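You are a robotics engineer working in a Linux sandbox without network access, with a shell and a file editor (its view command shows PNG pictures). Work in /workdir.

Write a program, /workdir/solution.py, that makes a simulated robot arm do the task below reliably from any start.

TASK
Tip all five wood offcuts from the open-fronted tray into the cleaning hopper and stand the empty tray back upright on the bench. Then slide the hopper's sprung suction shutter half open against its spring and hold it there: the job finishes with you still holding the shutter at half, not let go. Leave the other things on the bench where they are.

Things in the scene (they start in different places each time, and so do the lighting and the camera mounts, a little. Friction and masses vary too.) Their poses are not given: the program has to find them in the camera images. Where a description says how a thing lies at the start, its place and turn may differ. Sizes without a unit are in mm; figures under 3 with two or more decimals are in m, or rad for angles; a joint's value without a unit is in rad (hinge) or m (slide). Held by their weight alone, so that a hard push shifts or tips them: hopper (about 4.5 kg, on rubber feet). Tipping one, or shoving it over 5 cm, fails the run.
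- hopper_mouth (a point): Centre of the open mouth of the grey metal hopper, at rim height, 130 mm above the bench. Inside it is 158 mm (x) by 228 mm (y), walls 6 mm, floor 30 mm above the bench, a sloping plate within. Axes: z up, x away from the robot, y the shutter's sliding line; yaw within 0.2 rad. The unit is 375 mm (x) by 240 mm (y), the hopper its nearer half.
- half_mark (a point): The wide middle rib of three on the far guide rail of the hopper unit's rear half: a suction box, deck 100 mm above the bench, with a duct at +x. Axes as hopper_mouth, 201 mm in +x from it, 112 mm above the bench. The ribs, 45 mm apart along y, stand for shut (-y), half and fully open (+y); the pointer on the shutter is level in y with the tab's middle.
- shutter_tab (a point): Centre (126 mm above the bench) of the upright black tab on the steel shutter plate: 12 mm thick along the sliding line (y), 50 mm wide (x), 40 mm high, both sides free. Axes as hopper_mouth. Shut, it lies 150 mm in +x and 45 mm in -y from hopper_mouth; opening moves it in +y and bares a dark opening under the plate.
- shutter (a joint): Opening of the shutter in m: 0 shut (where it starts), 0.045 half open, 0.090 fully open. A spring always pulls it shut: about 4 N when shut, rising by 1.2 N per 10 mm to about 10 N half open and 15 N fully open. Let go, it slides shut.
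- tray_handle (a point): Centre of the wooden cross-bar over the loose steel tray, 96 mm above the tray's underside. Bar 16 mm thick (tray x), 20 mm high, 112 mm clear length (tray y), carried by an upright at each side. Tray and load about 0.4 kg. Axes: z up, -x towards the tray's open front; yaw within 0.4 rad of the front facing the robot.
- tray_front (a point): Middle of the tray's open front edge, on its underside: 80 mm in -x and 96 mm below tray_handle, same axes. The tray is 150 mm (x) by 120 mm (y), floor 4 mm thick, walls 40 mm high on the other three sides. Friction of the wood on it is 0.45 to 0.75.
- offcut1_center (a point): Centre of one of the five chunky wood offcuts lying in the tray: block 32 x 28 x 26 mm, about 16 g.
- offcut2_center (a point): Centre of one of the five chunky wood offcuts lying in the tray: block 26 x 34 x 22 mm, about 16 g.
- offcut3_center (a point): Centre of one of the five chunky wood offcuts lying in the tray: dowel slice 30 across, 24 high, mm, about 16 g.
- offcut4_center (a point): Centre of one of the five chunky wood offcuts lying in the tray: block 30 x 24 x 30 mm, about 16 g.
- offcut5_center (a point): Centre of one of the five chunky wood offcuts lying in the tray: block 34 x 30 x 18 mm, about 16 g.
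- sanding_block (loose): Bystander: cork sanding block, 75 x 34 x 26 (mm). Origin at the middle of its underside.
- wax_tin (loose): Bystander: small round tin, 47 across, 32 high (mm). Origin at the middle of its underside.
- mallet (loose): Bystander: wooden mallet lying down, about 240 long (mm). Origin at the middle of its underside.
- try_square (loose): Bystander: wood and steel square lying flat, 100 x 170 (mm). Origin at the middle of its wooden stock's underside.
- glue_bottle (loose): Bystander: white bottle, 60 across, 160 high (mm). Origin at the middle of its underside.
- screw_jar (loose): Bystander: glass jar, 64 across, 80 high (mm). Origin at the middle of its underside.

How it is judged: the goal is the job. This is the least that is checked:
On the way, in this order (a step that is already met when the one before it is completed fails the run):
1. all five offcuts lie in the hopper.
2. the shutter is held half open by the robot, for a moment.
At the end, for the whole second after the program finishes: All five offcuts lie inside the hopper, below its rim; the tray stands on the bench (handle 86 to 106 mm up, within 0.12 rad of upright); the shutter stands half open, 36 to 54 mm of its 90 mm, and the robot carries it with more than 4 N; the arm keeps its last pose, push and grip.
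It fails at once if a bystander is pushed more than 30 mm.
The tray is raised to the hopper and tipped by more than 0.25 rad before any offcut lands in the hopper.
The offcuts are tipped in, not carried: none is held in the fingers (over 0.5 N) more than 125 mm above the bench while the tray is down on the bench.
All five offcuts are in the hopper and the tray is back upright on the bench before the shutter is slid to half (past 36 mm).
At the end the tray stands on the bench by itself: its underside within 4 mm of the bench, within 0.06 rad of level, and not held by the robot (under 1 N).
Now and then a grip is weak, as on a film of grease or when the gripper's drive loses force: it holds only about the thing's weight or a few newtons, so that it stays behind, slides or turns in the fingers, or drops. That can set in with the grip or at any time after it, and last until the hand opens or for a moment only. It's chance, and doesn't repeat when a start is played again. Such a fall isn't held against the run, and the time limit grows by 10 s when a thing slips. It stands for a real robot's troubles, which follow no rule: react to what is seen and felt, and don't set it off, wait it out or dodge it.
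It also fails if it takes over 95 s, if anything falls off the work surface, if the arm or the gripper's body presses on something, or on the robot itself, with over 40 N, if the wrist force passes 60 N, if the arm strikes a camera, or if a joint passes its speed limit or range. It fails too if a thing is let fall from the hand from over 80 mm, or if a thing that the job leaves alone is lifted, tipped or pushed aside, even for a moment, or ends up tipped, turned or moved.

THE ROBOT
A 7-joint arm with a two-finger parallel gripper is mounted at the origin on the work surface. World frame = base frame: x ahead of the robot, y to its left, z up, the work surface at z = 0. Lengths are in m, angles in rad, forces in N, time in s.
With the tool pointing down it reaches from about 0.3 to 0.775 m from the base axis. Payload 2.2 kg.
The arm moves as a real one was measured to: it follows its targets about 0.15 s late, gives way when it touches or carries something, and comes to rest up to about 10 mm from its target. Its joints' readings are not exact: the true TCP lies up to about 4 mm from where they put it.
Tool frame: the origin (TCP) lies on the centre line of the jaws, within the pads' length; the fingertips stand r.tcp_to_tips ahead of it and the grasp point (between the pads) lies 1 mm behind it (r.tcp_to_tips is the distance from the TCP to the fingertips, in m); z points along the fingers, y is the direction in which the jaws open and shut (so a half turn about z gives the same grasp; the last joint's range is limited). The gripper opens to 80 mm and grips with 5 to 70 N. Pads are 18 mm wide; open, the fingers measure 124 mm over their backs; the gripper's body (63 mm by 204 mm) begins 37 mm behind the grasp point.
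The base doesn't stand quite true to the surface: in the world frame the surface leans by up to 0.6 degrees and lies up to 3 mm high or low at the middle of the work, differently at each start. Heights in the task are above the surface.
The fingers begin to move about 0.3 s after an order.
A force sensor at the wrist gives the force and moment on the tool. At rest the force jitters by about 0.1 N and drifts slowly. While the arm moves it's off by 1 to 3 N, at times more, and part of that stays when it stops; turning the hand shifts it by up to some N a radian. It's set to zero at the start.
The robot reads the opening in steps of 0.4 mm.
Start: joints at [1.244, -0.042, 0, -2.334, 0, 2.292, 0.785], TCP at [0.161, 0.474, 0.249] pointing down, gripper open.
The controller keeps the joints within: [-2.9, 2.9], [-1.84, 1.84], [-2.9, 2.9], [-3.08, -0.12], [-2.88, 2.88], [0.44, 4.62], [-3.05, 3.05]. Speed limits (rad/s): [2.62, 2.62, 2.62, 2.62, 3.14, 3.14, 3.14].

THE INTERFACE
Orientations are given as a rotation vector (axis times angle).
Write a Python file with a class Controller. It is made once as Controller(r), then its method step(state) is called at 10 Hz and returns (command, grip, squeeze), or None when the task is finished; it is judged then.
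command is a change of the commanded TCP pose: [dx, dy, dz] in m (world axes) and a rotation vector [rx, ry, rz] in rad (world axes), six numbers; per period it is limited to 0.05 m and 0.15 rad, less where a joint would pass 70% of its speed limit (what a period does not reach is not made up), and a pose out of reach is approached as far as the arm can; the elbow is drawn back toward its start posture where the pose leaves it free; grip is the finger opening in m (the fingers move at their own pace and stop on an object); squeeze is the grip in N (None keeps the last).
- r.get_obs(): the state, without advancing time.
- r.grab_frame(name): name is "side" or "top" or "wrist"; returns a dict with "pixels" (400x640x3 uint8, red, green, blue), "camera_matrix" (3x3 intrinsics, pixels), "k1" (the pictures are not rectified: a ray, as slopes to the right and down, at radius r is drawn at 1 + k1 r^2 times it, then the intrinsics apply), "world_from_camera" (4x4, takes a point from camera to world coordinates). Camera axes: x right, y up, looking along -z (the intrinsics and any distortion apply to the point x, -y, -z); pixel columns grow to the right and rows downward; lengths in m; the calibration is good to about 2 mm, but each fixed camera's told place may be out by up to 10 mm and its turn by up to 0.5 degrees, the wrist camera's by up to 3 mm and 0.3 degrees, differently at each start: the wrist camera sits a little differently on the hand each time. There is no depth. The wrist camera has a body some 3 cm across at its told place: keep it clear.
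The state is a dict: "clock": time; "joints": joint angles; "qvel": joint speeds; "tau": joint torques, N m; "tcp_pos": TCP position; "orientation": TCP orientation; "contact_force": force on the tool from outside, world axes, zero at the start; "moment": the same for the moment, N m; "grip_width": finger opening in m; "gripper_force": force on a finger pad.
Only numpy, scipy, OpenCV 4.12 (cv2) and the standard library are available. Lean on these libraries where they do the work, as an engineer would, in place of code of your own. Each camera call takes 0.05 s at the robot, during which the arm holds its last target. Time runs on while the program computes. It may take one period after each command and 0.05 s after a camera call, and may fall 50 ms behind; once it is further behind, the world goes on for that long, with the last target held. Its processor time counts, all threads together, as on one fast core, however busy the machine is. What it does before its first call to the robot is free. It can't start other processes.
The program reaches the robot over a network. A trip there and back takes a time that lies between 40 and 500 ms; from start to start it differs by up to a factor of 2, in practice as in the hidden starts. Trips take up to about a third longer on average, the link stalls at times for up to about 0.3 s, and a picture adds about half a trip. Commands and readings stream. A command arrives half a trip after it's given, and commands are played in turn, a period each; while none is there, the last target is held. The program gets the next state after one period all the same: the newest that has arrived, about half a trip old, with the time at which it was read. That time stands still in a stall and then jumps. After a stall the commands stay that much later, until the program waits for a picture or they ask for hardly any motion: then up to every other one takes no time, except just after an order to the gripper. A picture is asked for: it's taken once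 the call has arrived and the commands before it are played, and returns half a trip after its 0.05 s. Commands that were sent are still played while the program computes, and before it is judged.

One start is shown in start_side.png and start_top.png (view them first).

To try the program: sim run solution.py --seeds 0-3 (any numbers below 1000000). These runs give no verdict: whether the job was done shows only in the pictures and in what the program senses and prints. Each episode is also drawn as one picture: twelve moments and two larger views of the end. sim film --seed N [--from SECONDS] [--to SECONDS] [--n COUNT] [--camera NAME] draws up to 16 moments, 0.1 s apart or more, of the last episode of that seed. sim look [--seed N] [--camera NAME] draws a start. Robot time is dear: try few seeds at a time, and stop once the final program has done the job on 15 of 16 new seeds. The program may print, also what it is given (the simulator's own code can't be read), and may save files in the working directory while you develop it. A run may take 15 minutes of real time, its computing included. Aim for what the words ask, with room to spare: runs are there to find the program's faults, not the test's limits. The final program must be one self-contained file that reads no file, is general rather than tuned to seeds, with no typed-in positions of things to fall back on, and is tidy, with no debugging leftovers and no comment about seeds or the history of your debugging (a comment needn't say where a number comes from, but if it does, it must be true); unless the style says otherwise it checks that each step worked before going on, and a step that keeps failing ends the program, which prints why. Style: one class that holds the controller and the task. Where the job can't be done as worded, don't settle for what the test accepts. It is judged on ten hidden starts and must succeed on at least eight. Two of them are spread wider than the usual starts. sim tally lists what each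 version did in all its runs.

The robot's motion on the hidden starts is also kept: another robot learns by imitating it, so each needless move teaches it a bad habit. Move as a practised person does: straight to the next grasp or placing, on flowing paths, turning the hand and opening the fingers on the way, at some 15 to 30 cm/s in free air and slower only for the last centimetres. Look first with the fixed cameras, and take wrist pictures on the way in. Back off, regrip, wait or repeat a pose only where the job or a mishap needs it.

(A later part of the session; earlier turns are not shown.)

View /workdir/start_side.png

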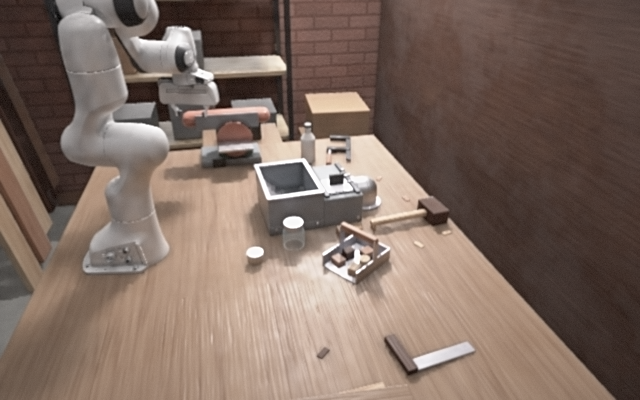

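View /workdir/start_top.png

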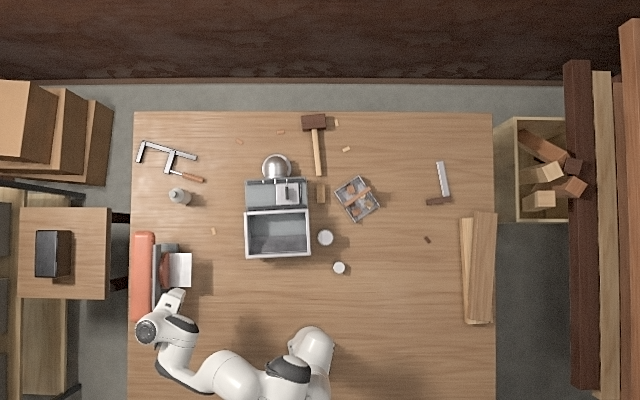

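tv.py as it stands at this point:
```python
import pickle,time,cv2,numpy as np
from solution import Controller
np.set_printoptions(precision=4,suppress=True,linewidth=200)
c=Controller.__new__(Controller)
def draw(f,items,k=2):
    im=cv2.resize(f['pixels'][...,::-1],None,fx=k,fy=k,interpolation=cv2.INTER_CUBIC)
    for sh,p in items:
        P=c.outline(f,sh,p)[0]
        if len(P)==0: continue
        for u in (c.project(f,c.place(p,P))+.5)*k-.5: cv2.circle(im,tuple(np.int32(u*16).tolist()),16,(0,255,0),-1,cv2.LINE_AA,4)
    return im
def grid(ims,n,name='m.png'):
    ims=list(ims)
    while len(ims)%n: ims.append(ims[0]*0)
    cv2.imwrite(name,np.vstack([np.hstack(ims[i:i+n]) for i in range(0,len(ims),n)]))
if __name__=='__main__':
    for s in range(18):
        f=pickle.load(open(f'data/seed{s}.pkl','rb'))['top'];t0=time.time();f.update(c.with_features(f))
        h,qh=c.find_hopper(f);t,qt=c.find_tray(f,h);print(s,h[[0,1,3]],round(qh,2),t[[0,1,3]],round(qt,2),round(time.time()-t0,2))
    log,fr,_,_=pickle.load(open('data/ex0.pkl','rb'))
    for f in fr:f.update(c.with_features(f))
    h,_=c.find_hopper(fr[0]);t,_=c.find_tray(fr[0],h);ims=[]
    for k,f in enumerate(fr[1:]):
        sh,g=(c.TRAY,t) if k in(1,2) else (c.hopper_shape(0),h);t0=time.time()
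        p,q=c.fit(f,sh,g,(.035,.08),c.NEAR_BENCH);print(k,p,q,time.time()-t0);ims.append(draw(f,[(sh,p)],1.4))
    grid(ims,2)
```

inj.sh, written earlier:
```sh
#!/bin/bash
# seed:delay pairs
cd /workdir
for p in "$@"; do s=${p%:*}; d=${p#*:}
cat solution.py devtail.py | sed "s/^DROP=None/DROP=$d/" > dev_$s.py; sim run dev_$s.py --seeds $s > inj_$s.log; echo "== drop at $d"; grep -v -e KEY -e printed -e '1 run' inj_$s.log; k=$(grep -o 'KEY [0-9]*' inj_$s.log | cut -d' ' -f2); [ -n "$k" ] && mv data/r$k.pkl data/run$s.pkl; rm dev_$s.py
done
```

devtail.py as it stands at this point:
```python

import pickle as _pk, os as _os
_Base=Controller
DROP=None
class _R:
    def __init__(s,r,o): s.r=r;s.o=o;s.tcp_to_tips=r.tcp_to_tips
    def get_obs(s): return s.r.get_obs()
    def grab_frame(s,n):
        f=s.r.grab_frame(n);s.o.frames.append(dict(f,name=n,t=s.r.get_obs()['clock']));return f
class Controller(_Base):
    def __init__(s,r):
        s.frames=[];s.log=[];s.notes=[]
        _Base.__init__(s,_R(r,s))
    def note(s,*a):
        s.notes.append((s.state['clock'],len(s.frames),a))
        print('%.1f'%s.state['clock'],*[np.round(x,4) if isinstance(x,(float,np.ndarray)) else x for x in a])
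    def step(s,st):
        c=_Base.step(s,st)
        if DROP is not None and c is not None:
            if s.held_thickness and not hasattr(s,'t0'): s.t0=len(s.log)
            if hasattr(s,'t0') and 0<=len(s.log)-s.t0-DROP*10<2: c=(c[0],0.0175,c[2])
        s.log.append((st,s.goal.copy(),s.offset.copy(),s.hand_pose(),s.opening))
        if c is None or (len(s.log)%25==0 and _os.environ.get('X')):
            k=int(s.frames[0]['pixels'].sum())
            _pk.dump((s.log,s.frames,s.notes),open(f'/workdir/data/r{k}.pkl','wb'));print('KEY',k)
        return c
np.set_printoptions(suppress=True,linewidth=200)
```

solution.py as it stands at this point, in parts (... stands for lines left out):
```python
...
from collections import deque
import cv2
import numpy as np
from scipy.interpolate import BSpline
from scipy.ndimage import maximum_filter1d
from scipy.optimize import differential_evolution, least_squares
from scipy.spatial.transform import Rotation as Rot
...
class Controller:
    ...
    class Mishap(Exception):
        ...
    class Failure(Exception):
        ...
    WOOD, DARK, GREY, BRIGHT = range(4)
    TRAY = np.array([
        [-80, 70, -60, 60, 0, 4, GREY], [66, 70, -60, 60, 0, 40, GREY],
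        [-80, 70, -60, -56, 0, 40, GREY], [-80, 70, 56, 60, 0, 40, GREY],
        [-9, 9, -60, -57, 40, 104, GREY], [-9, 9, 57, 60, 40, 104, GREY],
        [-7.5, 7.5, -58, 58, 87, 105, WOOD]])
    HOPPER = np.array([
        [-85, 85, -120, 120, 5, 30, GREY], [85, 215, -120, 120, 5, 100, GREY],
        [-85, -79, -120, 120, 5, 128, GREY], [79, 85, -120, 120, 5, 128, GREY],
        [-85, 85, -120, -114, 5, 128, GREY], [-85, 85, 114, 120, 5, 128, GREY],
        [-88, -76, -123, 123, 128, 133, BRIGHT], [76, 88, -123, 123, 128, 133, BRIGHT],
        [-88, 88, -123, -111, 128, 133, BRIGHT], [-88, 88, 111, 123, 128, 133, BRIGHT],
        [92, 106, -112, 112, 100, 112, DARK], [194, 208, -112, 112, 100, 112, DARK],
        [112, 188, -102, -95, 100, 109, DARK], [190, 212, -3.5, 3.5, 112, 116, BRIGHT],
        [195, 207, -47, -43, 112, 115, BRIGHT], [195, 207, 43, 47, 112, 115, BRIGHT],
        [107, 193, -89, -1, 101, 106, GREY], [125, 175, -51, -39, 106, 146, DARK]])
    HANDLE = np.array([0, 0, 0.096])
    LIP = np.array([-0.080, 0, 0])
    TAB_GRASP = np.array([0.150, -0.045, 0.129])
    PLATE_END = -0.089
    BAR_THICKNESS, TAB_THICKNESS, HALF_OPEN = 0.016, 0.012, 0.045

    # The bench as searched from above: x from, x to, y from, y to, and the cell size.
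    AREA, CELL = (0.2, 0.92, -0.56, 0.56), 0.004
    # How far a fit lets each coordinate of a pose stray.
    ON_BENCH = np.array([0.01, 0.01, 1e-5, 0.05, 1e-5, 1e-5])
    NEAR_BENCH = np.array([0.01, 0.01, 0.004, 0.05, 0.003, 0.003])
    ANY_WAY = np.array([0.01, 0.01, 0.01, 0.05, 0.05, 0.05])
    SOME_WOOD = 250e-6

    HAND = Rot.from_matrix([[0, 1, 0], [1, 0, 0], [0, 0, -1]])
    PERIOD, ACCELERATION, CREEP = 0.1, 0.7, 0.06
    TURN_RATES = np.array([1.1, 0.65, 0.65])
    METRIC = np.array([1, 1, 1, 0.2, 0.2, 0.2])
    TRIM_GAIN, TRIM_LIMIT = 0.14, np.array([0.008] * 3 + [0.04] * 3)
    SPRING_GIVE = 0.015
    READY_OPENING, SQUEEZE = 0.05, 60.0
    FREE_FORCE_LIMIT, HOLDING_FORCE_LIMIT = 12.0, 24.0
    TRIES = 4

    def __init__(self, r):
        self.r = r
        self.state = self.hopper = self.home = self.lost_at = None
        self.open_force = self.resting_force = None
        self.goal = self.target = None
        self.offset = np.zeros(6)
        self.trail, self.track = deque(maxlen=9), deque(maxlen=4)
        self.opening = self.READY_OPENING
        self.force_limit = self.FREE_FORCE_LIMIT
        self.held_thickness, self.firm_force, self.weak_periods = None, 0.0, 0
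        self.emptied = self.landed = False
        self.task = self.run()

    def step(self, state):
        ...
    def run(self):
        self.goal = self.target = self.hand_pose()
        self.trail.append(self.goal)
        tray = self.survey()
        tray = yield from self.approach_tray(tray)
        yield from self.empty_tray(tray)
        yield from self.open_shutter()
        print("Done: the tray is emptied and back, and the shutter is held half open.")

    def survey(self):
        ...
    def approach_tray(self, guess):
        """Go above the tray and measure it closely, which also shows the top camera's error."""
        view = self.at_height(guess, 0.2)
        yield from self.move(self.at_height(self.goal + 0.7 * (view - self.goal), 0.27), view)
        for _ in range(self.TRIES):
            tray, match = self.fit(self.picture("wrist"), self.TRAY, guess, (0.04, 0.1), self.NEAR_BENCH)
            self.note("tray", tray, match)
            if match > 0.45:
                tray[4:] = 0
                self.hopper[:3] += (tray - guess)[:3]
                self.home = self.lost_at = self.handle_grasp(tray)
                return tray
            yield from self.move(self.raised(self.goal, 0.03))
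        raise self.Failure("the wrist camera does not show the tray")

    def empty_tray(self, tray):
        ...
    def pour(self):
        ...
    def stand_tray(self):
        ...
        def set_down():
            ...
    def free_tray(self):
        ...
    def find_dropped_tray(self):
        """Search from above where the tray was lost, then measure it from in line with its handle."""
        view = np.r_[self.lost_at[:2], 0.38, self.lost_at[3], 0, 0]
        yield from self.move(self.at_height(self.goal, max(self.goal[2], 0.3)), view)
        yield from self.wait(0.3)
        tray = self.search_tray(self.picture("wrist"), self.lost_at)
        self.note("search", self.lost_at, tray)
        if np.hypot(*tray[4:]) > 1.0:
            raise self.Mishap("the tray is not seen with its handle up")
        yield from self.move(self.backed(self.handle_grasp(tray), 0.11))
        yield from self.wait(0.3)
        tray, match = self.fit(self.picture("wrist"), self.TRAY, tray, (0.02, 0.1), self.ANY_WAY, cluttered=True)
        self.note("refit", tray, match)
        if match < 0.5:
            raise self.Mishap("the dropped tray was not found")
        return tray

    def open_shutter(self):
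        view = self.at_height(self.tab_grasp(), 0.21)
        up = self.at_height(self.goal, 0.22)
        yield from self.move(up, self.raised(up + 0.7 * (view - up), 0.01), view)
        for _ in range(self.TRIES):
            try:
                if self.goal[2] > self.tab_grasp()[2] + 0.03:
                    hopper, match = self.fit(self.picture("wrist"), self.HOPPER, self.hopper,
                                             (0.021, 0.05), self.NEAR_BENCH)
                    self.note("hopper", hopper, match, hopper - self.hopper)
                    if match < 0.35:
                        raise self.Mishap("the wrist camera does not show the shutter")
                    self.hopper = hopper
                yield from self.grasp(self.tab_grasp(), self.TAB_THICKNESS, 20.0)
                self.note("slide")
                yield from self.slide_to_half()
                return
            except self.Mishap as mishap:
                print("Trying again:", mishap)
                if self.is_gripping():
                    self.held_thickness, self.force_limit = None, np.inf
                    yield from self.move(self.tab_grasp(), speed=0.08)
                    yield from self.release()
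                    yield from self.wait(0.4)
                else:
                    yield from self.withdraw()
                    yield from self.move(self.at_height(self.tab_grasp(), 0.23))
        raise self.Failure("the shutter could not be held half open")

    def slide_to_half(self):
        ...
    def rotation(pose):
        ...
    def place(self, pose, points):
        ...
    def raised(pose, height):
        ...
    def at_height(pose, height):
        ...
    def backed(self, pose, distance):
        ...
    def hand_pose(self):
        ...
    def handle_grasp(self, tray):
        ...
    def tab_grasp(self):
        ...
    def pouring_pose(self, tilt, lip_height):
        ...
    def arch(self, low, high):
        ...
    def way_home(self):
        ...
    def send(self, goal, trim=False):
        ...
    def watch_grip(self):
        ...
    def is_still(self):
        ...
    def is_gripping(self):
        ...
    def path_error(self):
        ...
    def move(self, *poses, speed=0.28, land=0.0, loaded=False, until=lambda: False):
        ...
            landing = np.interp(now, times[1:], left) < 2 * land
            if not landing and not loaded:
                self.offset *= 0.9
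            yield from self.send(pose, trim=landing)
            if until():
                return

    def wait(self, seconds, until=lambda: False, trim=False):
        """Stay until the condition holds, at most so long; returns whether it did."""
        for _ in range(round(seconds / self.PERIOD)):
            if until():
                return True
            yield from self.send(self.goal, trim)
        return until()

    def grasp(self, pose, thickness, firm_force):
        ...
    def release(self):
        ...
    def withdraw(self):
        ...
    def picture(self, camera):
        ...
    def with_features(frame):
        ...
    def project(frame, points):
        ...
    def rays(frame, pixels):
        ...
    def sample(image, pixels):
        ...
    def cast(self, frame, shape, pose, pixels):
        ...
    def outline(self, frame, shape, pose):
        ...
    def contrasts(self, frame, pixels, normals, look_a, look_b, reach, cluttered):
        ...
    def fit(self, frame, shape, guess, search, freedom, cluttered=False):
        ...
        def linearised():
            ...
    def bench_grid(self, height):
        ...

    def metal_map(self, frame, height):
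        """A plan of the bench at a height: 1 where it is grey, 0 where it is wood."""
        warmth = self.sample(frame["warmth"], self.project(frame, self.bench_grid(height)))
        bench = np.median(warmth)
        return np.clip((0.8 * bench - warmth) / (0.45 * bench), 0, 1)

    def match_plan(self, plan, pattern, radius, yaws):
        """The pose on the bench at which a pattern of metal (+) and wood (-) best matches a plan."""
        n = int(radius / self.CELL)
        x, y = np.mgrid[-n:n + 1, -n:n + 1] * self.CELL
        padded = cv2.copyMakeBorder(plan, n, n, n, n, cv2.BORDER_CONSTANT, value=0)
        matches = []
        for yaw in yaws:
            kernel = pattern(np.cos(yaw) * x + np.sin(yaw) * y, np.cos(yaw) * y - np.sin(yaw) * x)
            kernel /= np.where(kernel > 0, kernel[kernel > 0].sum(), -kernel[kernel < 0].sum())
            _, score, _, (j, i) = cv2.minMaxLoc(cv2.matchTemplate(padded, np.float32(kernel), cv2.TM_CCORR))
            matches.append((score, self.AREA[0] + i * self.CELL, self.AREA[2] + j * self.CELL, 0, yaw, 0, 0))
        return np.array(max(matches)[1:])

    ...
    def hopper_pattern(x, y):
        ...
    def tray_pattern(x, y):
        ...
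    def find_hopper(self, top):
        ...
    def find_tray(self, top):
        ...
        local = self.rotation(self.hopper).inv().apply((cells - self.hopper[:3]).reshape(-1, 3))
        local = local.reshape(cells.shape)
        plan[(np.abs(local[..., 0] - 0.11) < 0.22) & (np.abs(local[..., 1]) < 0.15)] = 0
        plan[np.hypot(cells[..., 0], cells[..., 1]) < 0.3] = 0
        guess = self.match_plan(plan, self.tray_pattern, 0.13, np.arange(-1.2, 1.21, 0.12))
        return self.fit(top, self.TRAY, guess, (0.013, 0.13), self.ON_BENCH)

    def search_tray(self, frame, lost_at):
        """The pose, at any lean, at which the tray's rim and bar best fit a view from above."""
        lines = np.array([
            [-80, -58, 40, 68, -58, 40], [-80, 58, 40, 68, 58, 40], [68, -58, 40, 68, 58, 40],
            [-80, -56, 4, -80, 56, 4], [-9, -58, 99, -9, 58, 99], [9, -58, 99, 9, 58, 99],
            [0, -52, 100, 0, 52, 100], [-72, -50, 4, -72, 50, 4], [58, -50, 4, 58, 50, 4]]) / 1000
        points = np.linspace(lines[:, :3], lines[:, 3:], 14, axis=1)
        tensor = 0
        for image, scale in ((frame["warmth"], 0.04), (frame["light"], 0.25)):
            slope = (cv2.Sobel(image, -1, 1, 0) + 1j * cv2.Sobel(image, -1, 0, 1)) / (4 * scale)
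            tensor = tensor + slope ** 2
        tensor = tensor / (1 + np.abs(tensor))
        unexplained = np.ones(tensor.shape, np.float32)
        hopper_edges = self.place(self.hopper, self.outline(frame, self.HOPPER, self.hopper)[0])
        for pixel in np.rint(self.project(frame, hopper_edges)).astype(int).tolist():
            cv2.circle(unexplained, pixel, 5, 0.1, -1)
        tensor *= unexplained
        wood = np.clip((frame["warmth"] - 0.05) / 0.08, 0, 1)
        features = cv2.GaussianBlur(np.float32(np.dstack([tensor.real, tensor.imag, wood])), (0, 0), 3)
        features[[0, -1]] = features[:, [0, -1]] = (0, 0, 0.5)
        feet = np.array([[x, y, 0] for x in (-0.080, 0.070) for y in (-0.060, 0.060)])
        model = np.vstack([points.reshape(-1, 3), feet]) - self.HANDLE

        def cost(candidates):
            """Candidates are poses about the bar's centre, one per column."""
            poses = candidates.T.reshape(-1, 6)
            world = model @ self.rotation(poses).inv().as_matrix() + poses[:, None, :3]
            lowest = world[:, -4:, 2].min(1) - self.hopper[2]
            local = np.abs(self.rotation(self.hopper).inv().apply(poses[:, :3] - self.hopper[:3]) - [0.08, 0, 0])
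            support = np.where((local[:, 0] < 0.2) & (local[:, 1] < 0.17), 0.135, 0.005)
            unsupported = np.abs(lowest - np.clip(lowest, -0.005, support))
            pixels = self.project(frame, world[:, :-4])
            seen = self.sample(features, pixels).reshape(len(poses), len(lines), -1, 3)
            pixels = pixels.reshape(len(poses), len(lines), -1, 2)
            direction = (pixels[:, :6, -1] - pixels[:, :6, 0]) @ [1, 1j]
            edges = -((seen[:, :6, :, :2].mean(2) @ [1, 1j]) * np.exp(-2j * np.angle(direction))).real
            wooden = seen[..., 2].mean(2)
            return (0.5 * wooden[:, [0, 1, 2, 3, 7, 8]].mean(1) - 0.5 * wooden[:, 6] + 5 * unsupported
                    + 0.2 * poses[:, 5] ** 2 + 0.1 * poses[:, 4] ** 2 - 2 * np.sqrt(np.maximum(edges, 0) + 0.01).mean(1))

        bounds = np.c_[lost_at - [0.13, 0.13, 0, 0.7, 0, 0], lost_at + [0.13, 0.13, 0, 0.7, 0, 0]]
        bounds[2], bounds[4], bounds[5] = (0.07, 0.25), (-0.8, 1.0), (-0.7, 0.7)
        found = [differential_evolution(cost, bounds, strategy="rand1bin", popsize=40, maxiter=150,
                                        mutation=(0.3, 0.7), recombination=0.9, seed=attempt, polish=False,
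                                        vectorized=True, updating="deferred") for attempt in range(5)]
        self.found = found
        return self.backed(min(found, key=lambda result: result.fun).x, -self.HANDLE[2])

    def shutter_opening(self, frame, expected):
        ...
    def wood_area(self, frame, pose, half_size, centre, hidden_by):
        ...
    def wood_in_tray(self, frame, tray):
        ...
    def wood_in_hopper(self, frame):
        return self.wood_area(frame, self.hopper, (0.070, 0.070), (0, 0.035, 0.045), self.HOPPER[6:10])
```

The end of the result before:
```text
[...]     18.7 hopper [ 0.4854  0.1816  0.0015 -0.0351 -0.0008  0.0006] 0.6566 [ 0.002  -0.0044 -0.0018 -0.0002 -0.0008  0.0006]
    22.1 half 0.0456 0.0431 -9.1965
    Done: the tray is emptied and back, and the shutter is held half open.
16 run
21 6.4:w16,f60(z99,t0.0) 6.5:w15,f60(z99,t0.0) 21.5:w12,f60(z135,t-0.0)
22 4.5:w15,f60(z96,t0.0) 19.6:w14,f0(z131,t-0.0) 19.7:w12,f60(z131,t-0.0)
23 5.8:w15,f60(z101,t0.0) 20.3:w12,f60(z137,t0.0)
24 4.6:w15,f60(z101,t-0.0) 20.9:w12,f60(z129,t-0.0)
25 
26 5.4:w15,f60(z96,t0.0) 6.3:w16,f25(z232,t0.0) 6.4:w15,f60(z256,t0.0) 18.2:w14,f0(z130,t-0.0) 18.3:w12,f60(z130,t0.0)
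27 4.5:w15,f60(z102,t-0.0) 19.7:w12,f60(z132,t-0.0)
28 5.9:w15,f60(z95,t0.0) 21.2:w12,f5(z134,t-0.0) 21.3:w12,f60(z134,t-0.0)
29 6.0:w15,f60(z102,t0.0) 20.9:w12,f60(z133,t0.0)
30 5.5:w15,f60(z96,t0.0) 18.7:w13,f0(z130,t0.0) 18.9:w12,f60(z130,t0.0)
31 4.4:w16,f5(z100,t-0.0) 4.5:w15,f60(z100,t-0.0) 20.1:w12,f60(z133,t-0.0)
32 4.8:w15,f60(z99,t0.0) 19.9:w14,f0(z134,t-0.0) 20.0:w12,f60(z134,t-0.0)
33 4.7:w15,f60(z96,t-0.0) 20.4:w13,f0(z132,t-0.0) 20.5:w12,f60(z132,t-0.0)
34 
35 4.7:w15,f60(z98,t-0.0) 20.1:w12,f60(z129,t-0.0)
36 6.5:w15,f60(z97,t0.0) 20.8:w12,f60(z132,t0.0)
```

```bash
cd /workdir; grep -A8 -e '^seed 25:' -e '^seed 34:' last.log; python3 - <<'E'
from tv import *
ims=[]
for s in (25,34):
    log,fr,notes=pickle.load(open(f'data/run{s}.pkl','rb'));f=c.with_features(fr[0]);n=notes[0][2]
    ims.append(draw(f,[(c.HOPPER,n[1]),(c.TRAY,n[3])],2.5)[200:800,300:1250])
    m=c.metal_map(f,.025)[::-1,::-1];ims.append(cv2.cvtColor(cv2.resize(np.uint8(m*255),(950,600)),cv2.COLOR_GRAY2BGR))
grid(ims,2)
E
```

View /workdir/m.png

```text
seed 25: ran (2.34 s, 0.53 s of it while the program computed)
  peaks (forces smoothed over 0.04 s; joint_speed as a share of its limit): {'wrist_N': 0.05, 'joint_speed': 0.0}
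  printed:
    0.0 top [ 0.3811  0.2814 -0.     -0.0507 -0.      0.    ] 0.9312 [ 0.2832  0.5405 -0.      0.0166 -0.     -0.    ] 0.4122
    0.0 top [ 0.3811  0.2814 -0.     -0.0503 -0.      0.    ] 0.9335 [ 0.2832  0.5406 -0.      0.0161 -0.     -0.    ] 0.4198
    0.0 top [ 0.3811  0.2814 -0.     -0.0506 -0.      0.    ] 0.9346 [ 0.2831  0.5405 -0.      0.0177 -0.     -0.    ] 0.4106
    0.0 top [ 0.3811  0.2814 -0.     -0.0507 -0.      0.    ] 0.9289 [ 0.2832  0.5405 -0.      0.0174 -0.     -0.    ] 0.4106
    Stopped: the top camera does not show both hopper and tray
    KEY 85693771
--
seed 34: ran (2.23 s, 0.33 s of it while the program computed)
  peaks (forces smoothed over 0.04 s; joint_speed as a share of its limit): {'wrist_N': 0.04, 'joint_speed': 0.0}
  printed:
    0.0 top [ 0.3793  0.2635 -0.      0.0617 -0.      0.    ] 0.9106 [ 0.2941  0.5353  0.      0.0125 -0.     -0.    ] 0.4367
    0.0 top [ 0.3793  0.2636 -0.      0.0621 -0.      0.    ] 0.9142 [ 0.2942  0.5353  0.      0.0101 -0.     -0.    ] 0.4498
    0.0 top [ 0.3792  0.2635 -0.      0.062  -0.      0.    ] 0.9094 [ 0.2942  0.5353  0.      0.0097 -0.     -0.    ] 0.4319
    0.0 top [ 0.3793  0.2635 -0.      0.0621 -0.      0.    ] 0.9154 [ 0.2941  0.5353  0.      0.0106 -0.     -0.    ] 0.4352
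    Stopped: the top camera does not show both hopper and tray
    KEY 84328388
```

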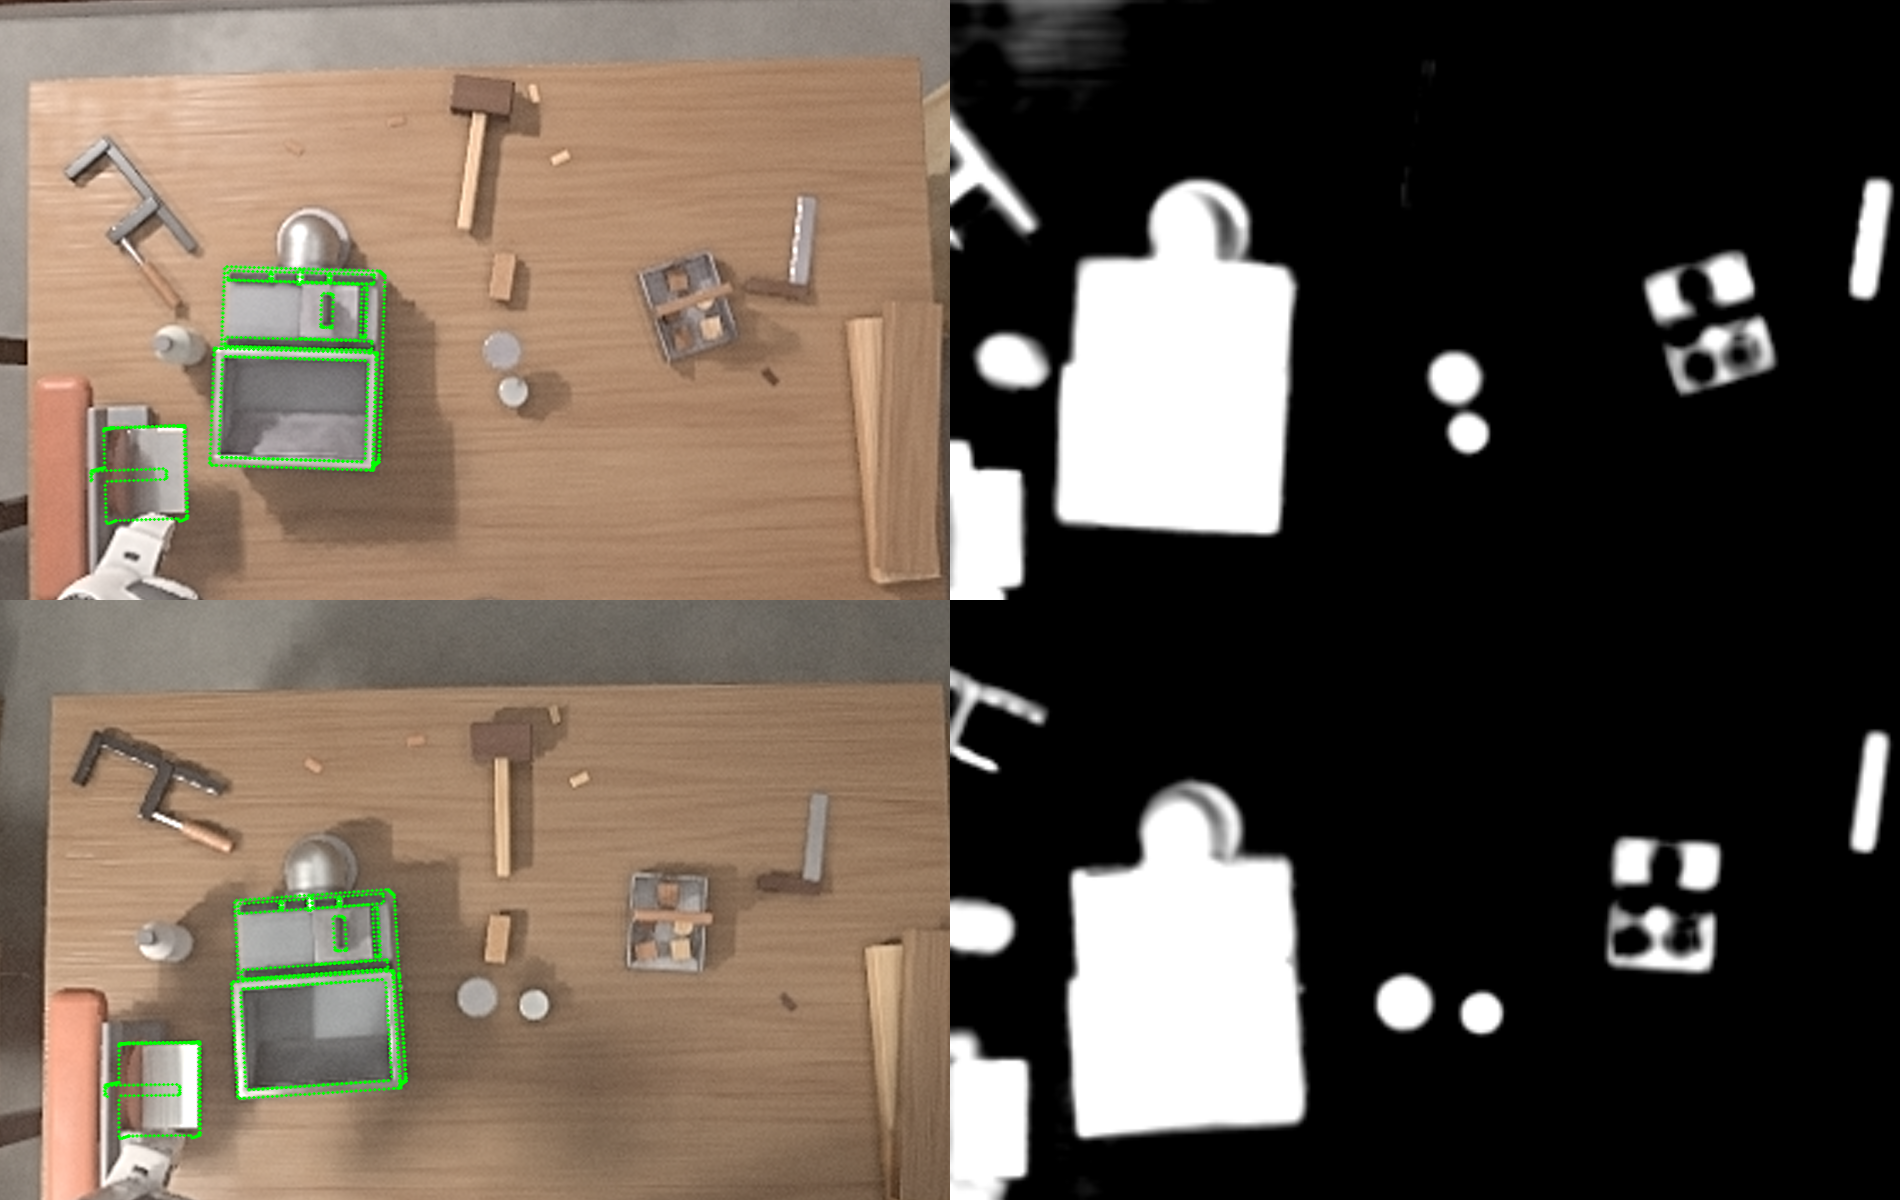

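```bash
cd /workdir; python3 - <<'E'
s=open('solution.py').read()
def R(a,b):
    global s
    assert a in s,a
    s=s.replace(a,b)
a=s.index("    def match_plan");b=s.index("    def search_tray")
s=s[:a]+'''    def find(self, top, shape, plan, pattern, radius, yaws):
        """A shape's pose on the bench and its match: a pattern on the plan proposes, its edges decide."""
        n = int(radius / self.CELL)
        x, y = np.mgrid[-n:n + 1, -n:n + 1] * self.CELL
        padded = cv2.copyMakeBorder(plan, n, n, n, n, cv2.BORDER_CONSTANT, value=0.3)
        scores = []
        for yaw in yaws:
            kernel = pattern(np.cos(yaw) * x + np.sin(yaw) * y, np.cos(yaw) * y - np.sin(yaw) * x)
            kernel /= np.where(kernel > 0, kernel[kernel > 0].sum(), -kernel[kernel < 0].sum())
            scores.append(cv2.matchTemplate(padded, np.float32(kernel), cv2.TM_CCORR))
        scores, cells, fits = np.array(scores), self.bench_grid(0), []
        while len(fits) < 4 and (not fits or fits[-1][1] < 0.7):
            turn, i, j = np.unravel_index(scores.argmax(), scores.shape)
            fits.append(self.fit(top, shape, np.r_[cells[i, j], yaws[turn], 0, 0], (0.013, 0.13), self.ON_BENCH))
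            scores[:, np.linalg.norm(cells - cells[i, j], axis=-1) < 0.05] = -1
        return max(fits, key=lambda found: found[1])

    @staticmethod
    def hopper_pattern(x, y):
        """Positive where metal is expected, negative where wood is."""
        body = np.maximum(np.abs(x - 0.062) - 0.150, np.abs(y) - 0.120)
        outside = np.minimum(body, np.hypot(x - 0.245, y) - 0.05)
        return np.select([outside < -0.03, outside < 0, outside < 0.03], [0.2, 1.0, -1.0])

    @staticmethod
    def tray_pattern(x, y):
        outside = np.maximum(np.abs(x + 0.005) - 0.075, np.abs(y) - 0.060)
        bar = (np.abs(x) < 0.010) & (np.abs(y) < 0.045)
        return np.select([bar, outside < -0.016, outside < 0, outside < 0.02], [-3.0, 0.4, 1.0, -1.0])

    def find_hopper(self, top):
        return self.find(top, self.HOPPER, self.metal_map(top, 0.11), self.hopper_pattern, 0.33,
                         np.linspace(-0.4, 0.4, 9))

    def find_tray(self, top):
        plan = self.metal_map(top, 0.025)
        local = self.rotation(self.hopper).inv().apply(self.bench_grid(0).reshape(-1, 3) - self.hopper[:3])
        plan[np.all(np.abs(local[:, :2] - [0.11, 0]) < [0.22, 0.15], axis=1).reshape(plan.shape)] = 0
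        return self.find(top, self.TRAY, plan, self.tray_pattern, 0.13, np.linspace(-1.32, 1.32, 23))

'''+s[b:]
R("self.emptied = self.landed = False","self.emptied = self.landed = self.maybe_spilled = False")
R("        yield from self.open_shutter()\n","        if self.maybe_spilled:\n            yield from self.inspect_hopper()\n        yield from self.open_shutter()\n")
R('''            raise self.Mishap("the dropped tray was not found")
''','''            raise self.Mishap("the dropped tray was not found")
        self.maybe_spilled |= not self.emptied and self.lost_at[2] > self.home[2] + 0.04
''')
R('''    def open_shutter(self):
        view = self.at_height(self.tab_grasp(), 0.21)
        up = self.at_height(self.goal, 0.22)
        yield from self.move(up, self.raised(up + 0.7 * (view - up), 0.01), view)
''','''    def inspect_hopper(self):
        """Look straight into the hopper for as much wood as five offcuts must show."""
        yield from self.hop_to(np.r_[self.place(self.hopper, [-0.035, 0, 0.26]), self.tab_grasp()[3:]])
        self.note("inspect", self.wood_in_hopper(self.picture("wrist")) * 1e6)
        if self.wood_in_hopper(self.picture("wrist")) < self.FIVE_OFFCUTS:
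            raise self.Failure("offcuts were spilled when the tray fell")

    def open_shutter(self):
        yield from self.hop_to(self.at_height(self.tab_grasp(), 0.21))
''')
R('''    def wait(self, seconds''','''    def hop_to(self, pose):
        """Rise clear of everything and cross to a pose with the hand empty."""
        up = self.at_height(self.goal, max(self.goal[2], 0.22))
        yield from self.move(up, self.raised(up + 0.7 * (pose - up), 0.01), pose)

    def wait(self, seconds''')
R("    SOME_WOOD = 250e-6","    # Areas of wood in m2, seen from above.\n    SOME_WOOD, FIVE_OFFCUTS = 250e-6, 3000e-6")
R("(0.070, 0.070), (0, 0.035, 0.045), self.HOPPER[6:10]","(0.078, 0.113), (0, 0, 0.050), self.HOPPER[6:10] + [-4, 4, -4, 4, 0, 0, 0]")
R("if match > 0.45","if match > 0.4")
R('if match < 0.35:\n                        raise','if match < 0.3:\n                        raise')
open('solution.py','w').write(s)
E
cat > t4.py <<'E'
from tv import *
import glob
Q=[]
orig=c.fit
def fit(*a,**k):
    r=orig(*a,**k);Q.append(round(r[1],2));return r
c.fit=fit
for fn in sorted(glob.glob('data/run*.pkl'))+['data/seed17.pkl']:
    d=pickle.load(open(fn,'rb'));f=c.with_features(d['top'] if isinstance(d,dict) else d[1][0]);Q.clear();t0=time.time()
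    c.hopper,q=c.find_hopper(f);t,q2=c.find_tray(f)
    w=[n[2][1] for n in d[2] if n[2][0]=='tray'] if not isinstance(d,dict) else []
    print(fn[5:-4],t[[0,1,3]],Q,(w[0]-t)[[0,1,3]].round(3) if w else '',round(time.time()-t0,2))
ims=[]
for s,k,key,sh in ((28,1,'tray',c.TRAY),(30,4,'hopper',c.HOPPER)):
    log,fr,notes=pickle.load(open(f'data/run{s}.pkl','rb'));p=[n[2][1] for n in notes if n[2][0]==key][0]
    ims.append(draw(c.with_features(fr[k]),[(sh,p)],1.4))
top=np.hstack(ims);ims=[]
for s,k in ((21,-1),(22,-1),(27,-2),(27,-1),(31,-2),(35,-1),(9,-1),(29,-1)):
    fr=pickle.load(open(f'data/run{s}.pkl','rb'))[1];ims.append(cv2.resize(fr[k]['pixels'][110:270,240:560,::-1],None,fx=1.4,fy=1.4))
cv2.imwrite('m.png',np.vstack([top,np.hstack(ims[:4]),np.hstack(ims[4:])]))
E
OMP_NUM_THREADS=1 python3 t4.py
```

View /workdir/m.png

```text
run0 [ 0.5737 -0.2555  0.2441] [0.96, 0.86] [ 0.004 -0.003  0.022] 0.29
run1 [ 0.6147  0.2387 -0.4253] [0.9, 0.83] [ 0.006 -0.017  0.003] 0.22
run10 [ 0.5145 -0.1797  0.2604] [0.96, 0.84] [ 0.008 -0.014  0.003] 0.26
run101 [ 0.5145  0.2313 -0.0773] [0.95, 0.76] [-0.     0.004  0.003] 0.23
run102 [ 0.4953 -0.2858  0.0731] [0.97, 0.86] [-0.013 -0.007 -0.011] 0.22
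run103 [ 0.5882  0.3337 -0.108 ] [0.94, 0.83] [-0.    -0.021  0.005] 0.21
run104 [ 0.5766 -0.1154 -0.0867] [0.95, 0.81] [ 0.012 -0.011  0.014] 0.23
run105 [ 0.4275 -0.3078 -0.3501] [0.96, 0.88] [-0.007 -0.021  0.002] 0.24
run106 [0.5343 0.209  0.155 ] [0.92, 0.83] [0.001 0.006 0.015] 0.23
run107 [ 0.5192 -0.3756  0.0131] [0.94, 0.87] [0.004 0.018 0.002] 0.22
run108 [ 0.4769 -0.3212  0.0287] [0.94, 0.8] [0.004 0.007 0.002] 0.23
run109 [ 0.4244  0.2593 -0.1233] [0.95, 0.83] [0.007 0.019 0.02 ] 0.21
run11 [ 0.4351 -0.3127 -0.4489] [0.96, 0.93] [ 0.015 -0.004  0.005] 0.28
run110 [0.5472 0.2551 0.0669] [0.94, 0.86] [0.02  0.002 0.022] 0.24
run12 [ 0.5751  0.3157 -0.3685] [0.93, 0.78] [-0.001 -0.012  0.017] 0.26
run13 [0.4658 0.3868 0.1555] [0.95, 0.81] [-0.011 -0.014  0.015] 0.21
run14 [0.6531 0.1529 0.3203] [0.93, 0.83] [ 0.002 -0.01  -0.001] 0.26
run15 [ 0.4701 -0.3265 -0.361 ] [0.95, 0.91] [-0.    -0.004  0.001] 0.23
run16 [0.5343 0.2932 0.7153] [0.88, 0.81] [0.012 0.008 0.034] 0.25
run17 [ 0.49   -0.2087  0.1251] [0.9, 0.84] [ 0.017 -0.01   0.006] 0.25
run18 [0.5856 0.273  0.2304] [0.94, 0.84] [-0.001 -0.008  0.012] 0.23
run19 [0.4242 0.3066 0.1309] [0.94, 0.72] [-0.003 -0.014  0.022] 0.22
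run2 [ 0.5754 -0.3158 -0.8691] [0.95, 0.84] [-0.007 -0.007  0.017] 0.24
run20 [0.6191 0.2548 0.1887] [0.93, 0.84] [0.004 0.011 0.008] 0.3
run21 [ 0.6009 -0.3025 -0.726 ] [0.94, 0.75] [-0.015 -0.014  0.026] 0.23
run22 [0.5519 0.2558 0.565 ] [0.96, 0.79] [0.005 0.001 0.009] 0.23
run23 [ 0.4945 -0.2475  0.0599] [0.94, 0.88] [0.002 0.002 0.008] 0.23
run24 [ 0.6069  0.2669 -0.0573] [0.96, 0.83] [ 0.009 -0.01   0.01 ] 0.22
run25 [ 0.5344 -0.3381  0.2974] [0.93, 0.85]  0.23
run26 [ 0.5277 -0.1412 -0.2455] [0.93, 0.83] [ 0.015 -0.012  0.006] 0.23
run27 [0.448  0.2445 0.0805] [0.94, 0.77] [-0.002  0.011  0.003] 0.23
run28 [ 0.5808 -0.2708  0.6711] [0.95, 0.86] [ 0.    -0.012  0.003] 0.23
run29 [ 0.5256 -0.3673  0.1791] [0.9, 0.84] [ 0.002  0.    -0.001] 0.23
run3 [ 0.6009  0.1295 -0.089 ] [0.94, 0.84] [0.004 0.011 0.015] 0.21
run30 [ 0.5053 -0.2006 -0.4175] [0.93, 0.91] [0.009 0.003 0.003] 0.24
run31 [ 0.5521  0.2607 -0.0207] [0.95, 0.83] [-0.008 -0.005 -0.006] 0.22
run32 [0.6221 0.1457 0.12  ] [0.94, 0.82] [ 0.002 -0.022  0.008] 0.23
run33 [ 0.5892  0.2294 -0.136 ] [0.93, 0.8] [0.004 0.001 0.024] 0.23
run34 [ 0.5565 -0.2833 -0.0654] [0.91, 0.91]  0.23
run35 [0.5274 0.19   0.0768] [0.87, 0.77] [ 0.003 -0.005  0.005] 0.23
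run36 [ 0.5505 -0.3218  0.1445] [0.93, 0.83] [ 0.006  0.006 -0.007] 0.22
run4 [ 0.5121 -0.2924 -0.115 ] [0.97, 0.84] [ 0.009 -0.006  0.018] 0.18
run5 [ 0.5899  0.1688 -0.3775] [0.9, 0.75] [0.003 0.003 0.008] 0.24
run6 [ 0.5969 -0.1974  0.0145] [0.96, 0.94] [0.    0.005 0.003] 0.24
run7 [0.5337 0.2085 0.0824] [0.96, 0.82] [-0.001  0.002  0.015] 0.21
run8 [ 0.5531 -0.3627 -0.0844] [0.98, 0.93] [0.003 0.009 0.014] 0.22
run9 [0.5271 0.2837 0.0488] [0.92, 0.84] [-0.007 -0.006  0.013] 0.26
seed17 [ 0.4945 -0.2475  0.0599] [0.94, 0.88]  0.23
```

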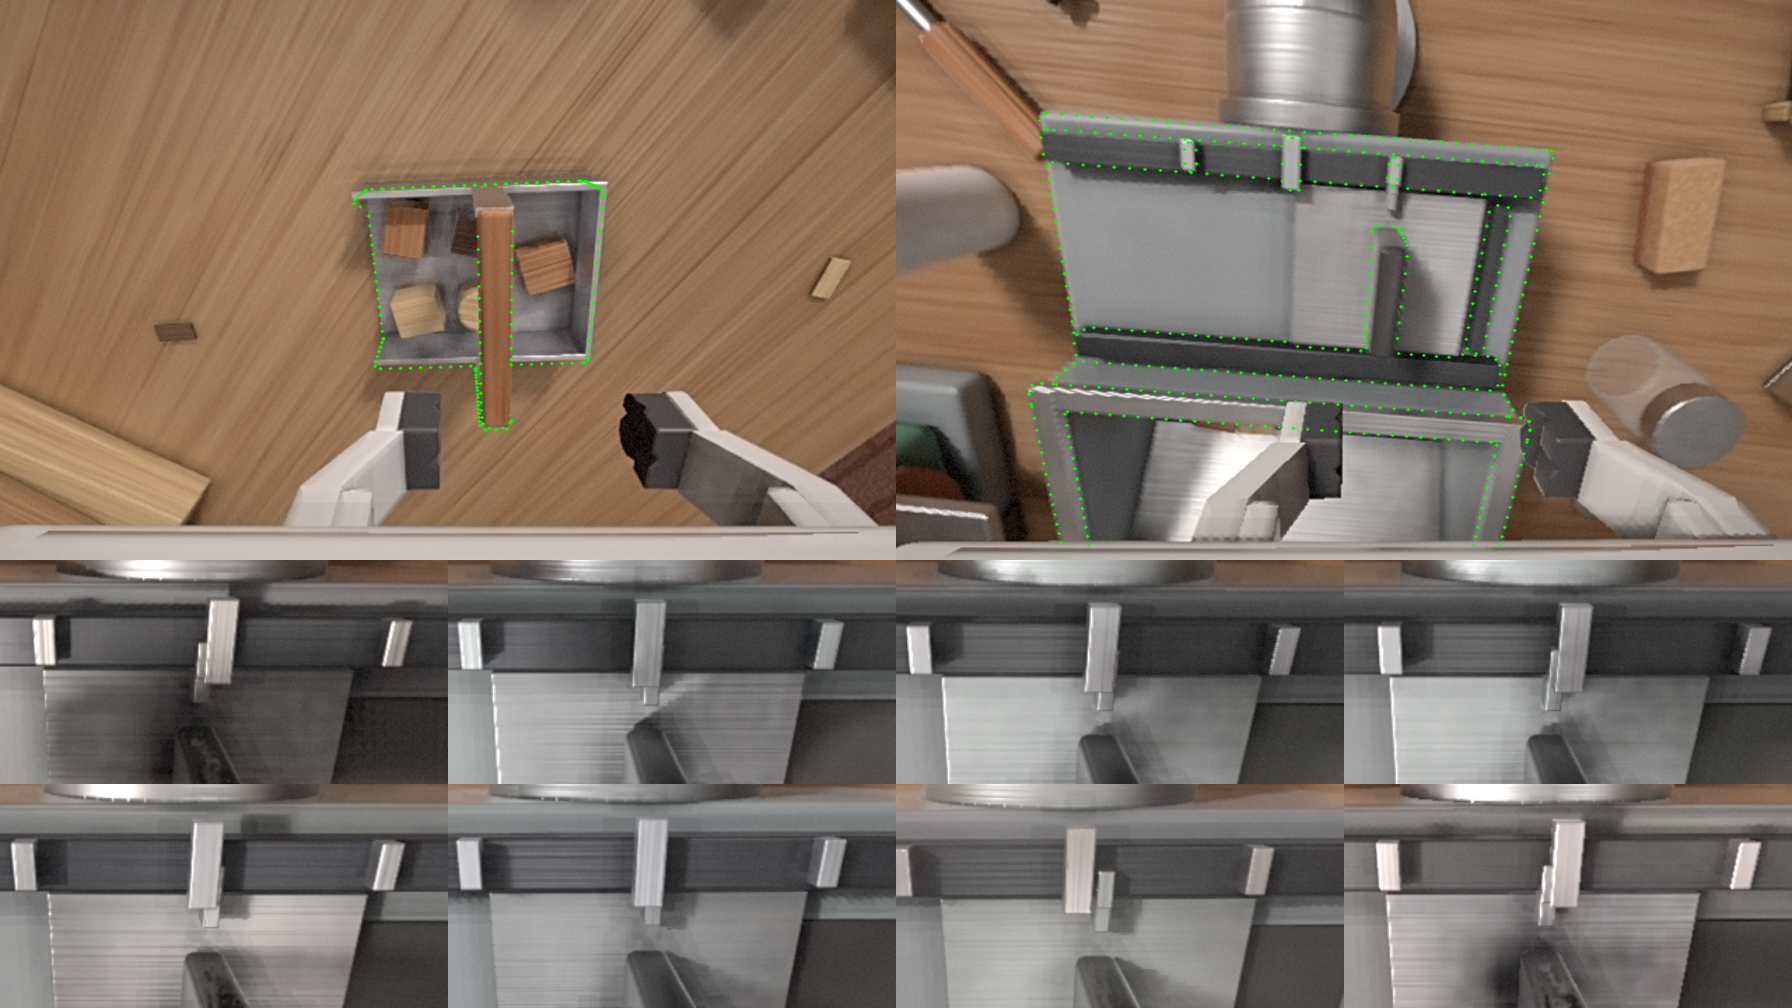

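```bash
cd /workdir; sed -i 's/PLATE_END = -0.089/PLATE_END = -0.091/; s/SPRING_GIVE = 0.015/SPRING_GIVE = 0.014/; s/\[107, 193, -89, -1, 101/[107, 193, -91, 1, 101/' solution.py
python3 - <<'E'
s=open('devtail.py').read()
a=s.index("        if DROP is not");b=s.index("        s.log.append(")
s=s[:a]+'''        if DROP is not None and c is not None:
            mode,dt=DROP if isinstance(DROP,tuple) else ('drop',DROP)
            if mode=='start':
                if s.opening==0: s.t0=getattr(s,'t0',len(s.log))
            elif s.held_thickness==(0.012 if mode=='tab' else 0.016) and not hasattr(s,'t0'): s.t0=len(s.log)
            if hasattr(s,'t0') and len(s.log)-s.t0>=dt*10:
                if mode=='drop':
                    if len(s.log)-s.t0-dt*10<2: c=(c[0],0.0175,c[2])
                else:
                    if s.opening>0: s.over=True
                    if not hasattr(s,'over'): c=(c[0],c[1],5.0 if mode=='tab' else 12.0)
'''+s[b:]
open('devtail.py','w').write(s)
E
./inj.sh "111:('start',0)" "112:('weak',0.5)" "113:('weak',2.6)" "114:('tab',0.4)" 103:2.0 104:2.8 107:0.8 102:1.2 | sed 's/peaks.*{/{/' | grep -v -e ' top ' -e mishap
```

```text
== drop at ('start',0)
seed 111: ran (26.37 s, 0.14 s of it while the program computed)
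  {'wrist_N': 10.06, 'joint_speed': 0.52}
    3.5 tray [ 0.521  -0.218   0.0051  0.58    0.0009 -0.0006] 0.8046
    Trying again: the grip is weak
    6.4 release [ 0.0042 -0.0013 -0.0004  0.0143  0.0201  0.0079] 4.3045
    6.8 stood [ 0.0028  0.0008  0.0019  0.0097 -0.0017 -0.0011] 0.7351 3800.0
    8.2 lift
    12.9 poured 2404.0 0.0
    17.9 release [ 0.0002  0.0004 -0.0006  0.0042  0.0095  0.0024] -0.0905
    18.3 stood [ 0.0014  0.0022  0.0019  0.0056 -0.0028 -0.0006] 0.8278 0.0
    21.2 hopper [ 0.3772  0.2692  0.0032  0.0702 -0.0009 -0.001 ] 0.6454 [-0.0013 -0.0032 -0.0019  0.0135 -0.0009 -0.001 ]
    23.5 slide
    24.8 half 0.0464 0.0464 -10.111
    Done: the tray is emptied and back, and the shutter is held half open.
seed 111 drawn, picture: /workdir/pics/film_93_111.png
== drop at ('weak',0.5)
seed 112: ran (29.82 s, 0.18 s of it while the program computed)
  {'wrist_N': 11.06, 'joint_speed': 0.48}
    3.9 tray [ 0.5162 -0.3555  0.0034 -0.4537  0.0005 -0.0002] 0.6802
    6.2 lift
    Trying again: the grip stays weak
    10.5 release [-0.0008  0.0004  0.0013  0.0051  0.0032 -0.0019] 0.3745
    10.9 stood [ 0.0019 -0.0005  0.0004  0.0056  0.0075 -0.0274] 0.5779 4076.0
    12.3 lift
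    16.8 poured 2856.0 0.0
    21.6 release [-0.0011  0.0008  0.0032  0.0024  0.0033  0.0026] 1.5155
    21.9 stood [ 0.0031 -0.0017  0.0006 -0.0008  0.0099 -0.0253] 0.6275 0.0
    24.9 hopper [ 0.4942  0.2373  0.0006 -0.1904 -0.006   0.0001] 0.5412 [ 0.004   0.001  -0.0028 -0.0047 -0.006   0.0001]
    27.0 slide
    28.3 half 0.0477 0.0462 -10.0403
    Done: the tray is emptied and back, and the shutter is held half open.
seed 112 drawn, picture: /workdir/pics/film_94_112.png
== drop at ('weak',2.6)
seed 113: ran (32.94 s, 0.25 s of it while the program computed)
  {'wrist_N': 10.27, 'joint_speed': 0.44}
    3.5 tray [ 0.4376 -0.2935  0.0047 -0.6863 -0.0011 -0.0006] 0.7784
    5.9 lift
    Trying again: the grip stays weak
    14.1 release [0.0008 0.0008 0.0006 0.0081 0.0001 0.0047] 0.1411
    14.5 stood [ 0.0004 -0.0044  0.0019 -0.0034  0.0067 -0.0606] 0.6552 0.0
    16.2 lift
    20.4 poured 2792.0 0.0
    24.7 release [-0.0005  0.0003  0.0017  0.0016  0.0036  0.0042] -0.0545
    25.1 stood [ 0.0033  0.0012  0.0015  0.0001  0.0064 -0.0249] 0.5519 0.0
    27.8 hopper [ 0.4479  0.1926  0.0045  0.0483  0.     -0.0009] 0.6089 [-0.0001 -0.0039 -0.0002  0.0063  0.     -0.0009]
    29.9 slide
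    31.3 half 0.0468 0.0473 -10.0276
    Done: the tray is emptied and back, and the shutter is held half open.
seed 113 drawn, picture: /workdir/pics/film_95_113.png
== drop at ('tab',0.4)
seed 114: ran (26.32 s, 0.53 s of it while the program computed)
  {'wrist_N': 13.1, 'joint_speed': 0.33}
    3.1 tray [0.5689 0.1253 0.0011 0.1285 0.0033 0.0002] 0.9055
    5.2 lift
    9.6 poured 2220.0 0.0
    13.8 release [-0.0043  0.0004  0.009  -0.0096 -0.0174  0.0131] 3.0081
    14.2 stood [ 0.0018 -0.0061 -0.0007  0.0037  0.0017 -0.0524] 0.5484 0.0
    16.6 hopper [ 0.3794 -0.2111 -0.0031  0.0825  0.0189 -0.0014] 0.6118 [ 0.0028 -0.0037 -0.0042 -0.0003  0.0189 -0.0014]
    18.9 slide
    20.3 half 0.0429 0.0434 -9.6859
    Trying again: the spring is not firmly held
    23.4 slide
    24.7 half 0.0437 0.0447 -9.6089
    Done: the tray is emptied and back, and the shutter is held half open.
seed 114 drawn, picture: /workdir/pics/film_96_114.png
== drop at 2.0
seed 103: ran (28.64 s, 7.18 s of it while the program computed)
  {'wrist_N': 6.96, 'joint_speed': 0.43}
    2.2 tray [ 0.5877  0.3125  0.0002 -0.103  -0.0002 -0.0005] 0.8466
    4.7 lift
    Trying again: the grip slipped
    9.1 search [ 0.4913 -0.082   0.2749 -0.8901 -0.0321 -0.0168] [ 0.4206 -0.1631  0.1776 -0.2768  0.5963  0.4376]
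    13.6 refit [ 0.4235 -0.1625  0.1778 -0.1485  0.5874  0.4074] 0.2159
    Trying again: the dropped tray was not found
    15.8 search [ 0.4913 -0.082   0.2749 -0.8901 -0.0321 -0.0168] [ 0.4203 -0.167   0.1747 -0.2219  0.6206  0.3164]
    20.4 refit [ 0.4133 -0.1583  0.1759 -0.0862  0.6528  0.1924] 0.2821
    Trying again: the dropped tray was not found
    22.6 search [ 0.4913 -0.082   0.2749 -0.8901 -0.0321 -0.0168] [ 0.4195 -0.1669  0.1754 -0.2584  0.5999  0.3483]
    27.1 refit [ 0.3968 -0.1579  0.1756 -0.1161  0.5858  0.2932] 0.1787
    Trying again: the dropped tray was not found
    Stopped: the tray could not be emptied and stood back
seed 103 drawn, picture: /workdir/pics/film_97_103.png
== drop at 2.8
seed 104: ran (26.32 s, 4.91 s of it while the program computed)
  {'wrist_N': 5.21, 'joint_speed': 0.48}
    3.2 tray [ 0.5892 -0.1268  0.0006 -0.0733 -0.0019 -0.0004] 0.6706
    5.3 lift
    Trying again: the grip slipped
    10.8 search [ 0.4234  0.1595  0.2724 -1.6931  0.4788 -0.0022] [ 0.4525  0.1339  0.1074 -1.7738  0.7911  0.0875]
    14.3 refit [ 0.4563  0.1243  0.1199 -1.7446  0.8356  0.0884] 0.445
    Trying again: the dropped tray was not found
    16.1 search [ 0.4234  0.1595  0.2724 -1.6931  0.4788 -0.0022] [ 0.454   0.1339  0.1076 -1.7801  0.7835  0.1023]
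    19.5 refit [ 0.4558  0.1224  0.1213 -1.7603  0.86    0.0918] 0.445
    Trying again: the dropped tray was not found
    21.2 search [ 0.4234  0.1595  0.2724 -1.6931  0.4788 -0.0022] [ 0.4548  0.1333  0.1082 -1.8     0.7888  0.1303]
    24.8 refit [ 0.4603  0.1456  0.1029 -1.7702  0.751   0.0737] 0.4941
    Trying again: the dropped tray was not found
    Stopped: the tray could not be emptied and stood back
seed 104 drawn, picture: /workdir/pics/film_98_104.png
== drop at 0.8
seed 107: ran (27.89 s, 1.59 s of it while the program computed)
  {'wrist_N': 6.71, 'joint_speed': 0.52}
    4.0 tray [ 0.5231 -0.3575  0.0043  0.0148 -0.0041 -0.001 ] 0.8821
    6.3 lift
    Trying again: the grip slipped
    9.2 search [ 0.5219 -0.3068  0.2786 -0.1676  0.0126  0.0179] [ 0.5014 -0.2488  0.0004 -0.2852  0.0018 -0.0023]
    12.2 refit [ 0.5022 -0.2495  0.0034 -0.2801 -0.0048 -0.0224] 0.9246
    14.2 lift
    18.1 poured 2308.0 0.0
    22.8 release [-0.      0.0013  0.0043  0.0071  0.0026  0.0041] 2.0381
    23.2 stood [ 0.0022 -0.0045  0.0002 -0.0038 -0.0038 -0.0486] 0.657 0.0
    26.2 inspect 2940.0
    Stopped: offcuts were spilled when the tray fell
seed 107 drawn, picture: /workdir/pics/film_99_107.png
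== drop at 1.2
seed 102: ran (32.0 s, 1.64 s of it while the program computed)
  {'wrist_N': 12.02, 'joint_speed': 0.56}
    3.6 tray [ 0.4823 -0.2928 -0.0051  0.0611  0.0042 -0.0002] 0.7377
    5.9 lift
    Trying again: the grip slipped
    9.5 search [ 0.4538 -0.1176  0.2706 -0.6094 -0.025   0.0076] [ 0.44   -0.0751  0.0078 -0.8486 -0.2032 -0.0102]
    12.6 refit [ 0.4341 -0.0779  0.0113 -0.857  -0.2408 -0.0794] 0.7046
    14.6 lift
    18.3 poured 1432.0 0.0
    22.7 release [-0.0011  0.0002  0.006   0.0034  0.001  -0.0015] 4.4304
    23.1 stood [ 0.0026  0.0017  0.0024 -0.0072  0.0056 -0.0028] 0.6948 0.0
    26.0 inspect 3752.0
    27.4 hopper [ 0.4077  0.2074 -0.0012 -0.0742 -0.0013  0.0011] 0.4642 [ 0.0044 -0.0016  0.0039  0.001  -0.0013  0.0011]
    29.3 slide
    30.5 half 0.0459 0.0469 -9.3665
    Done: the tray is emptied and back, and the shutter is held half open.
seed 102 drawn, picture: /workdir/pics/film_100_102.png
```

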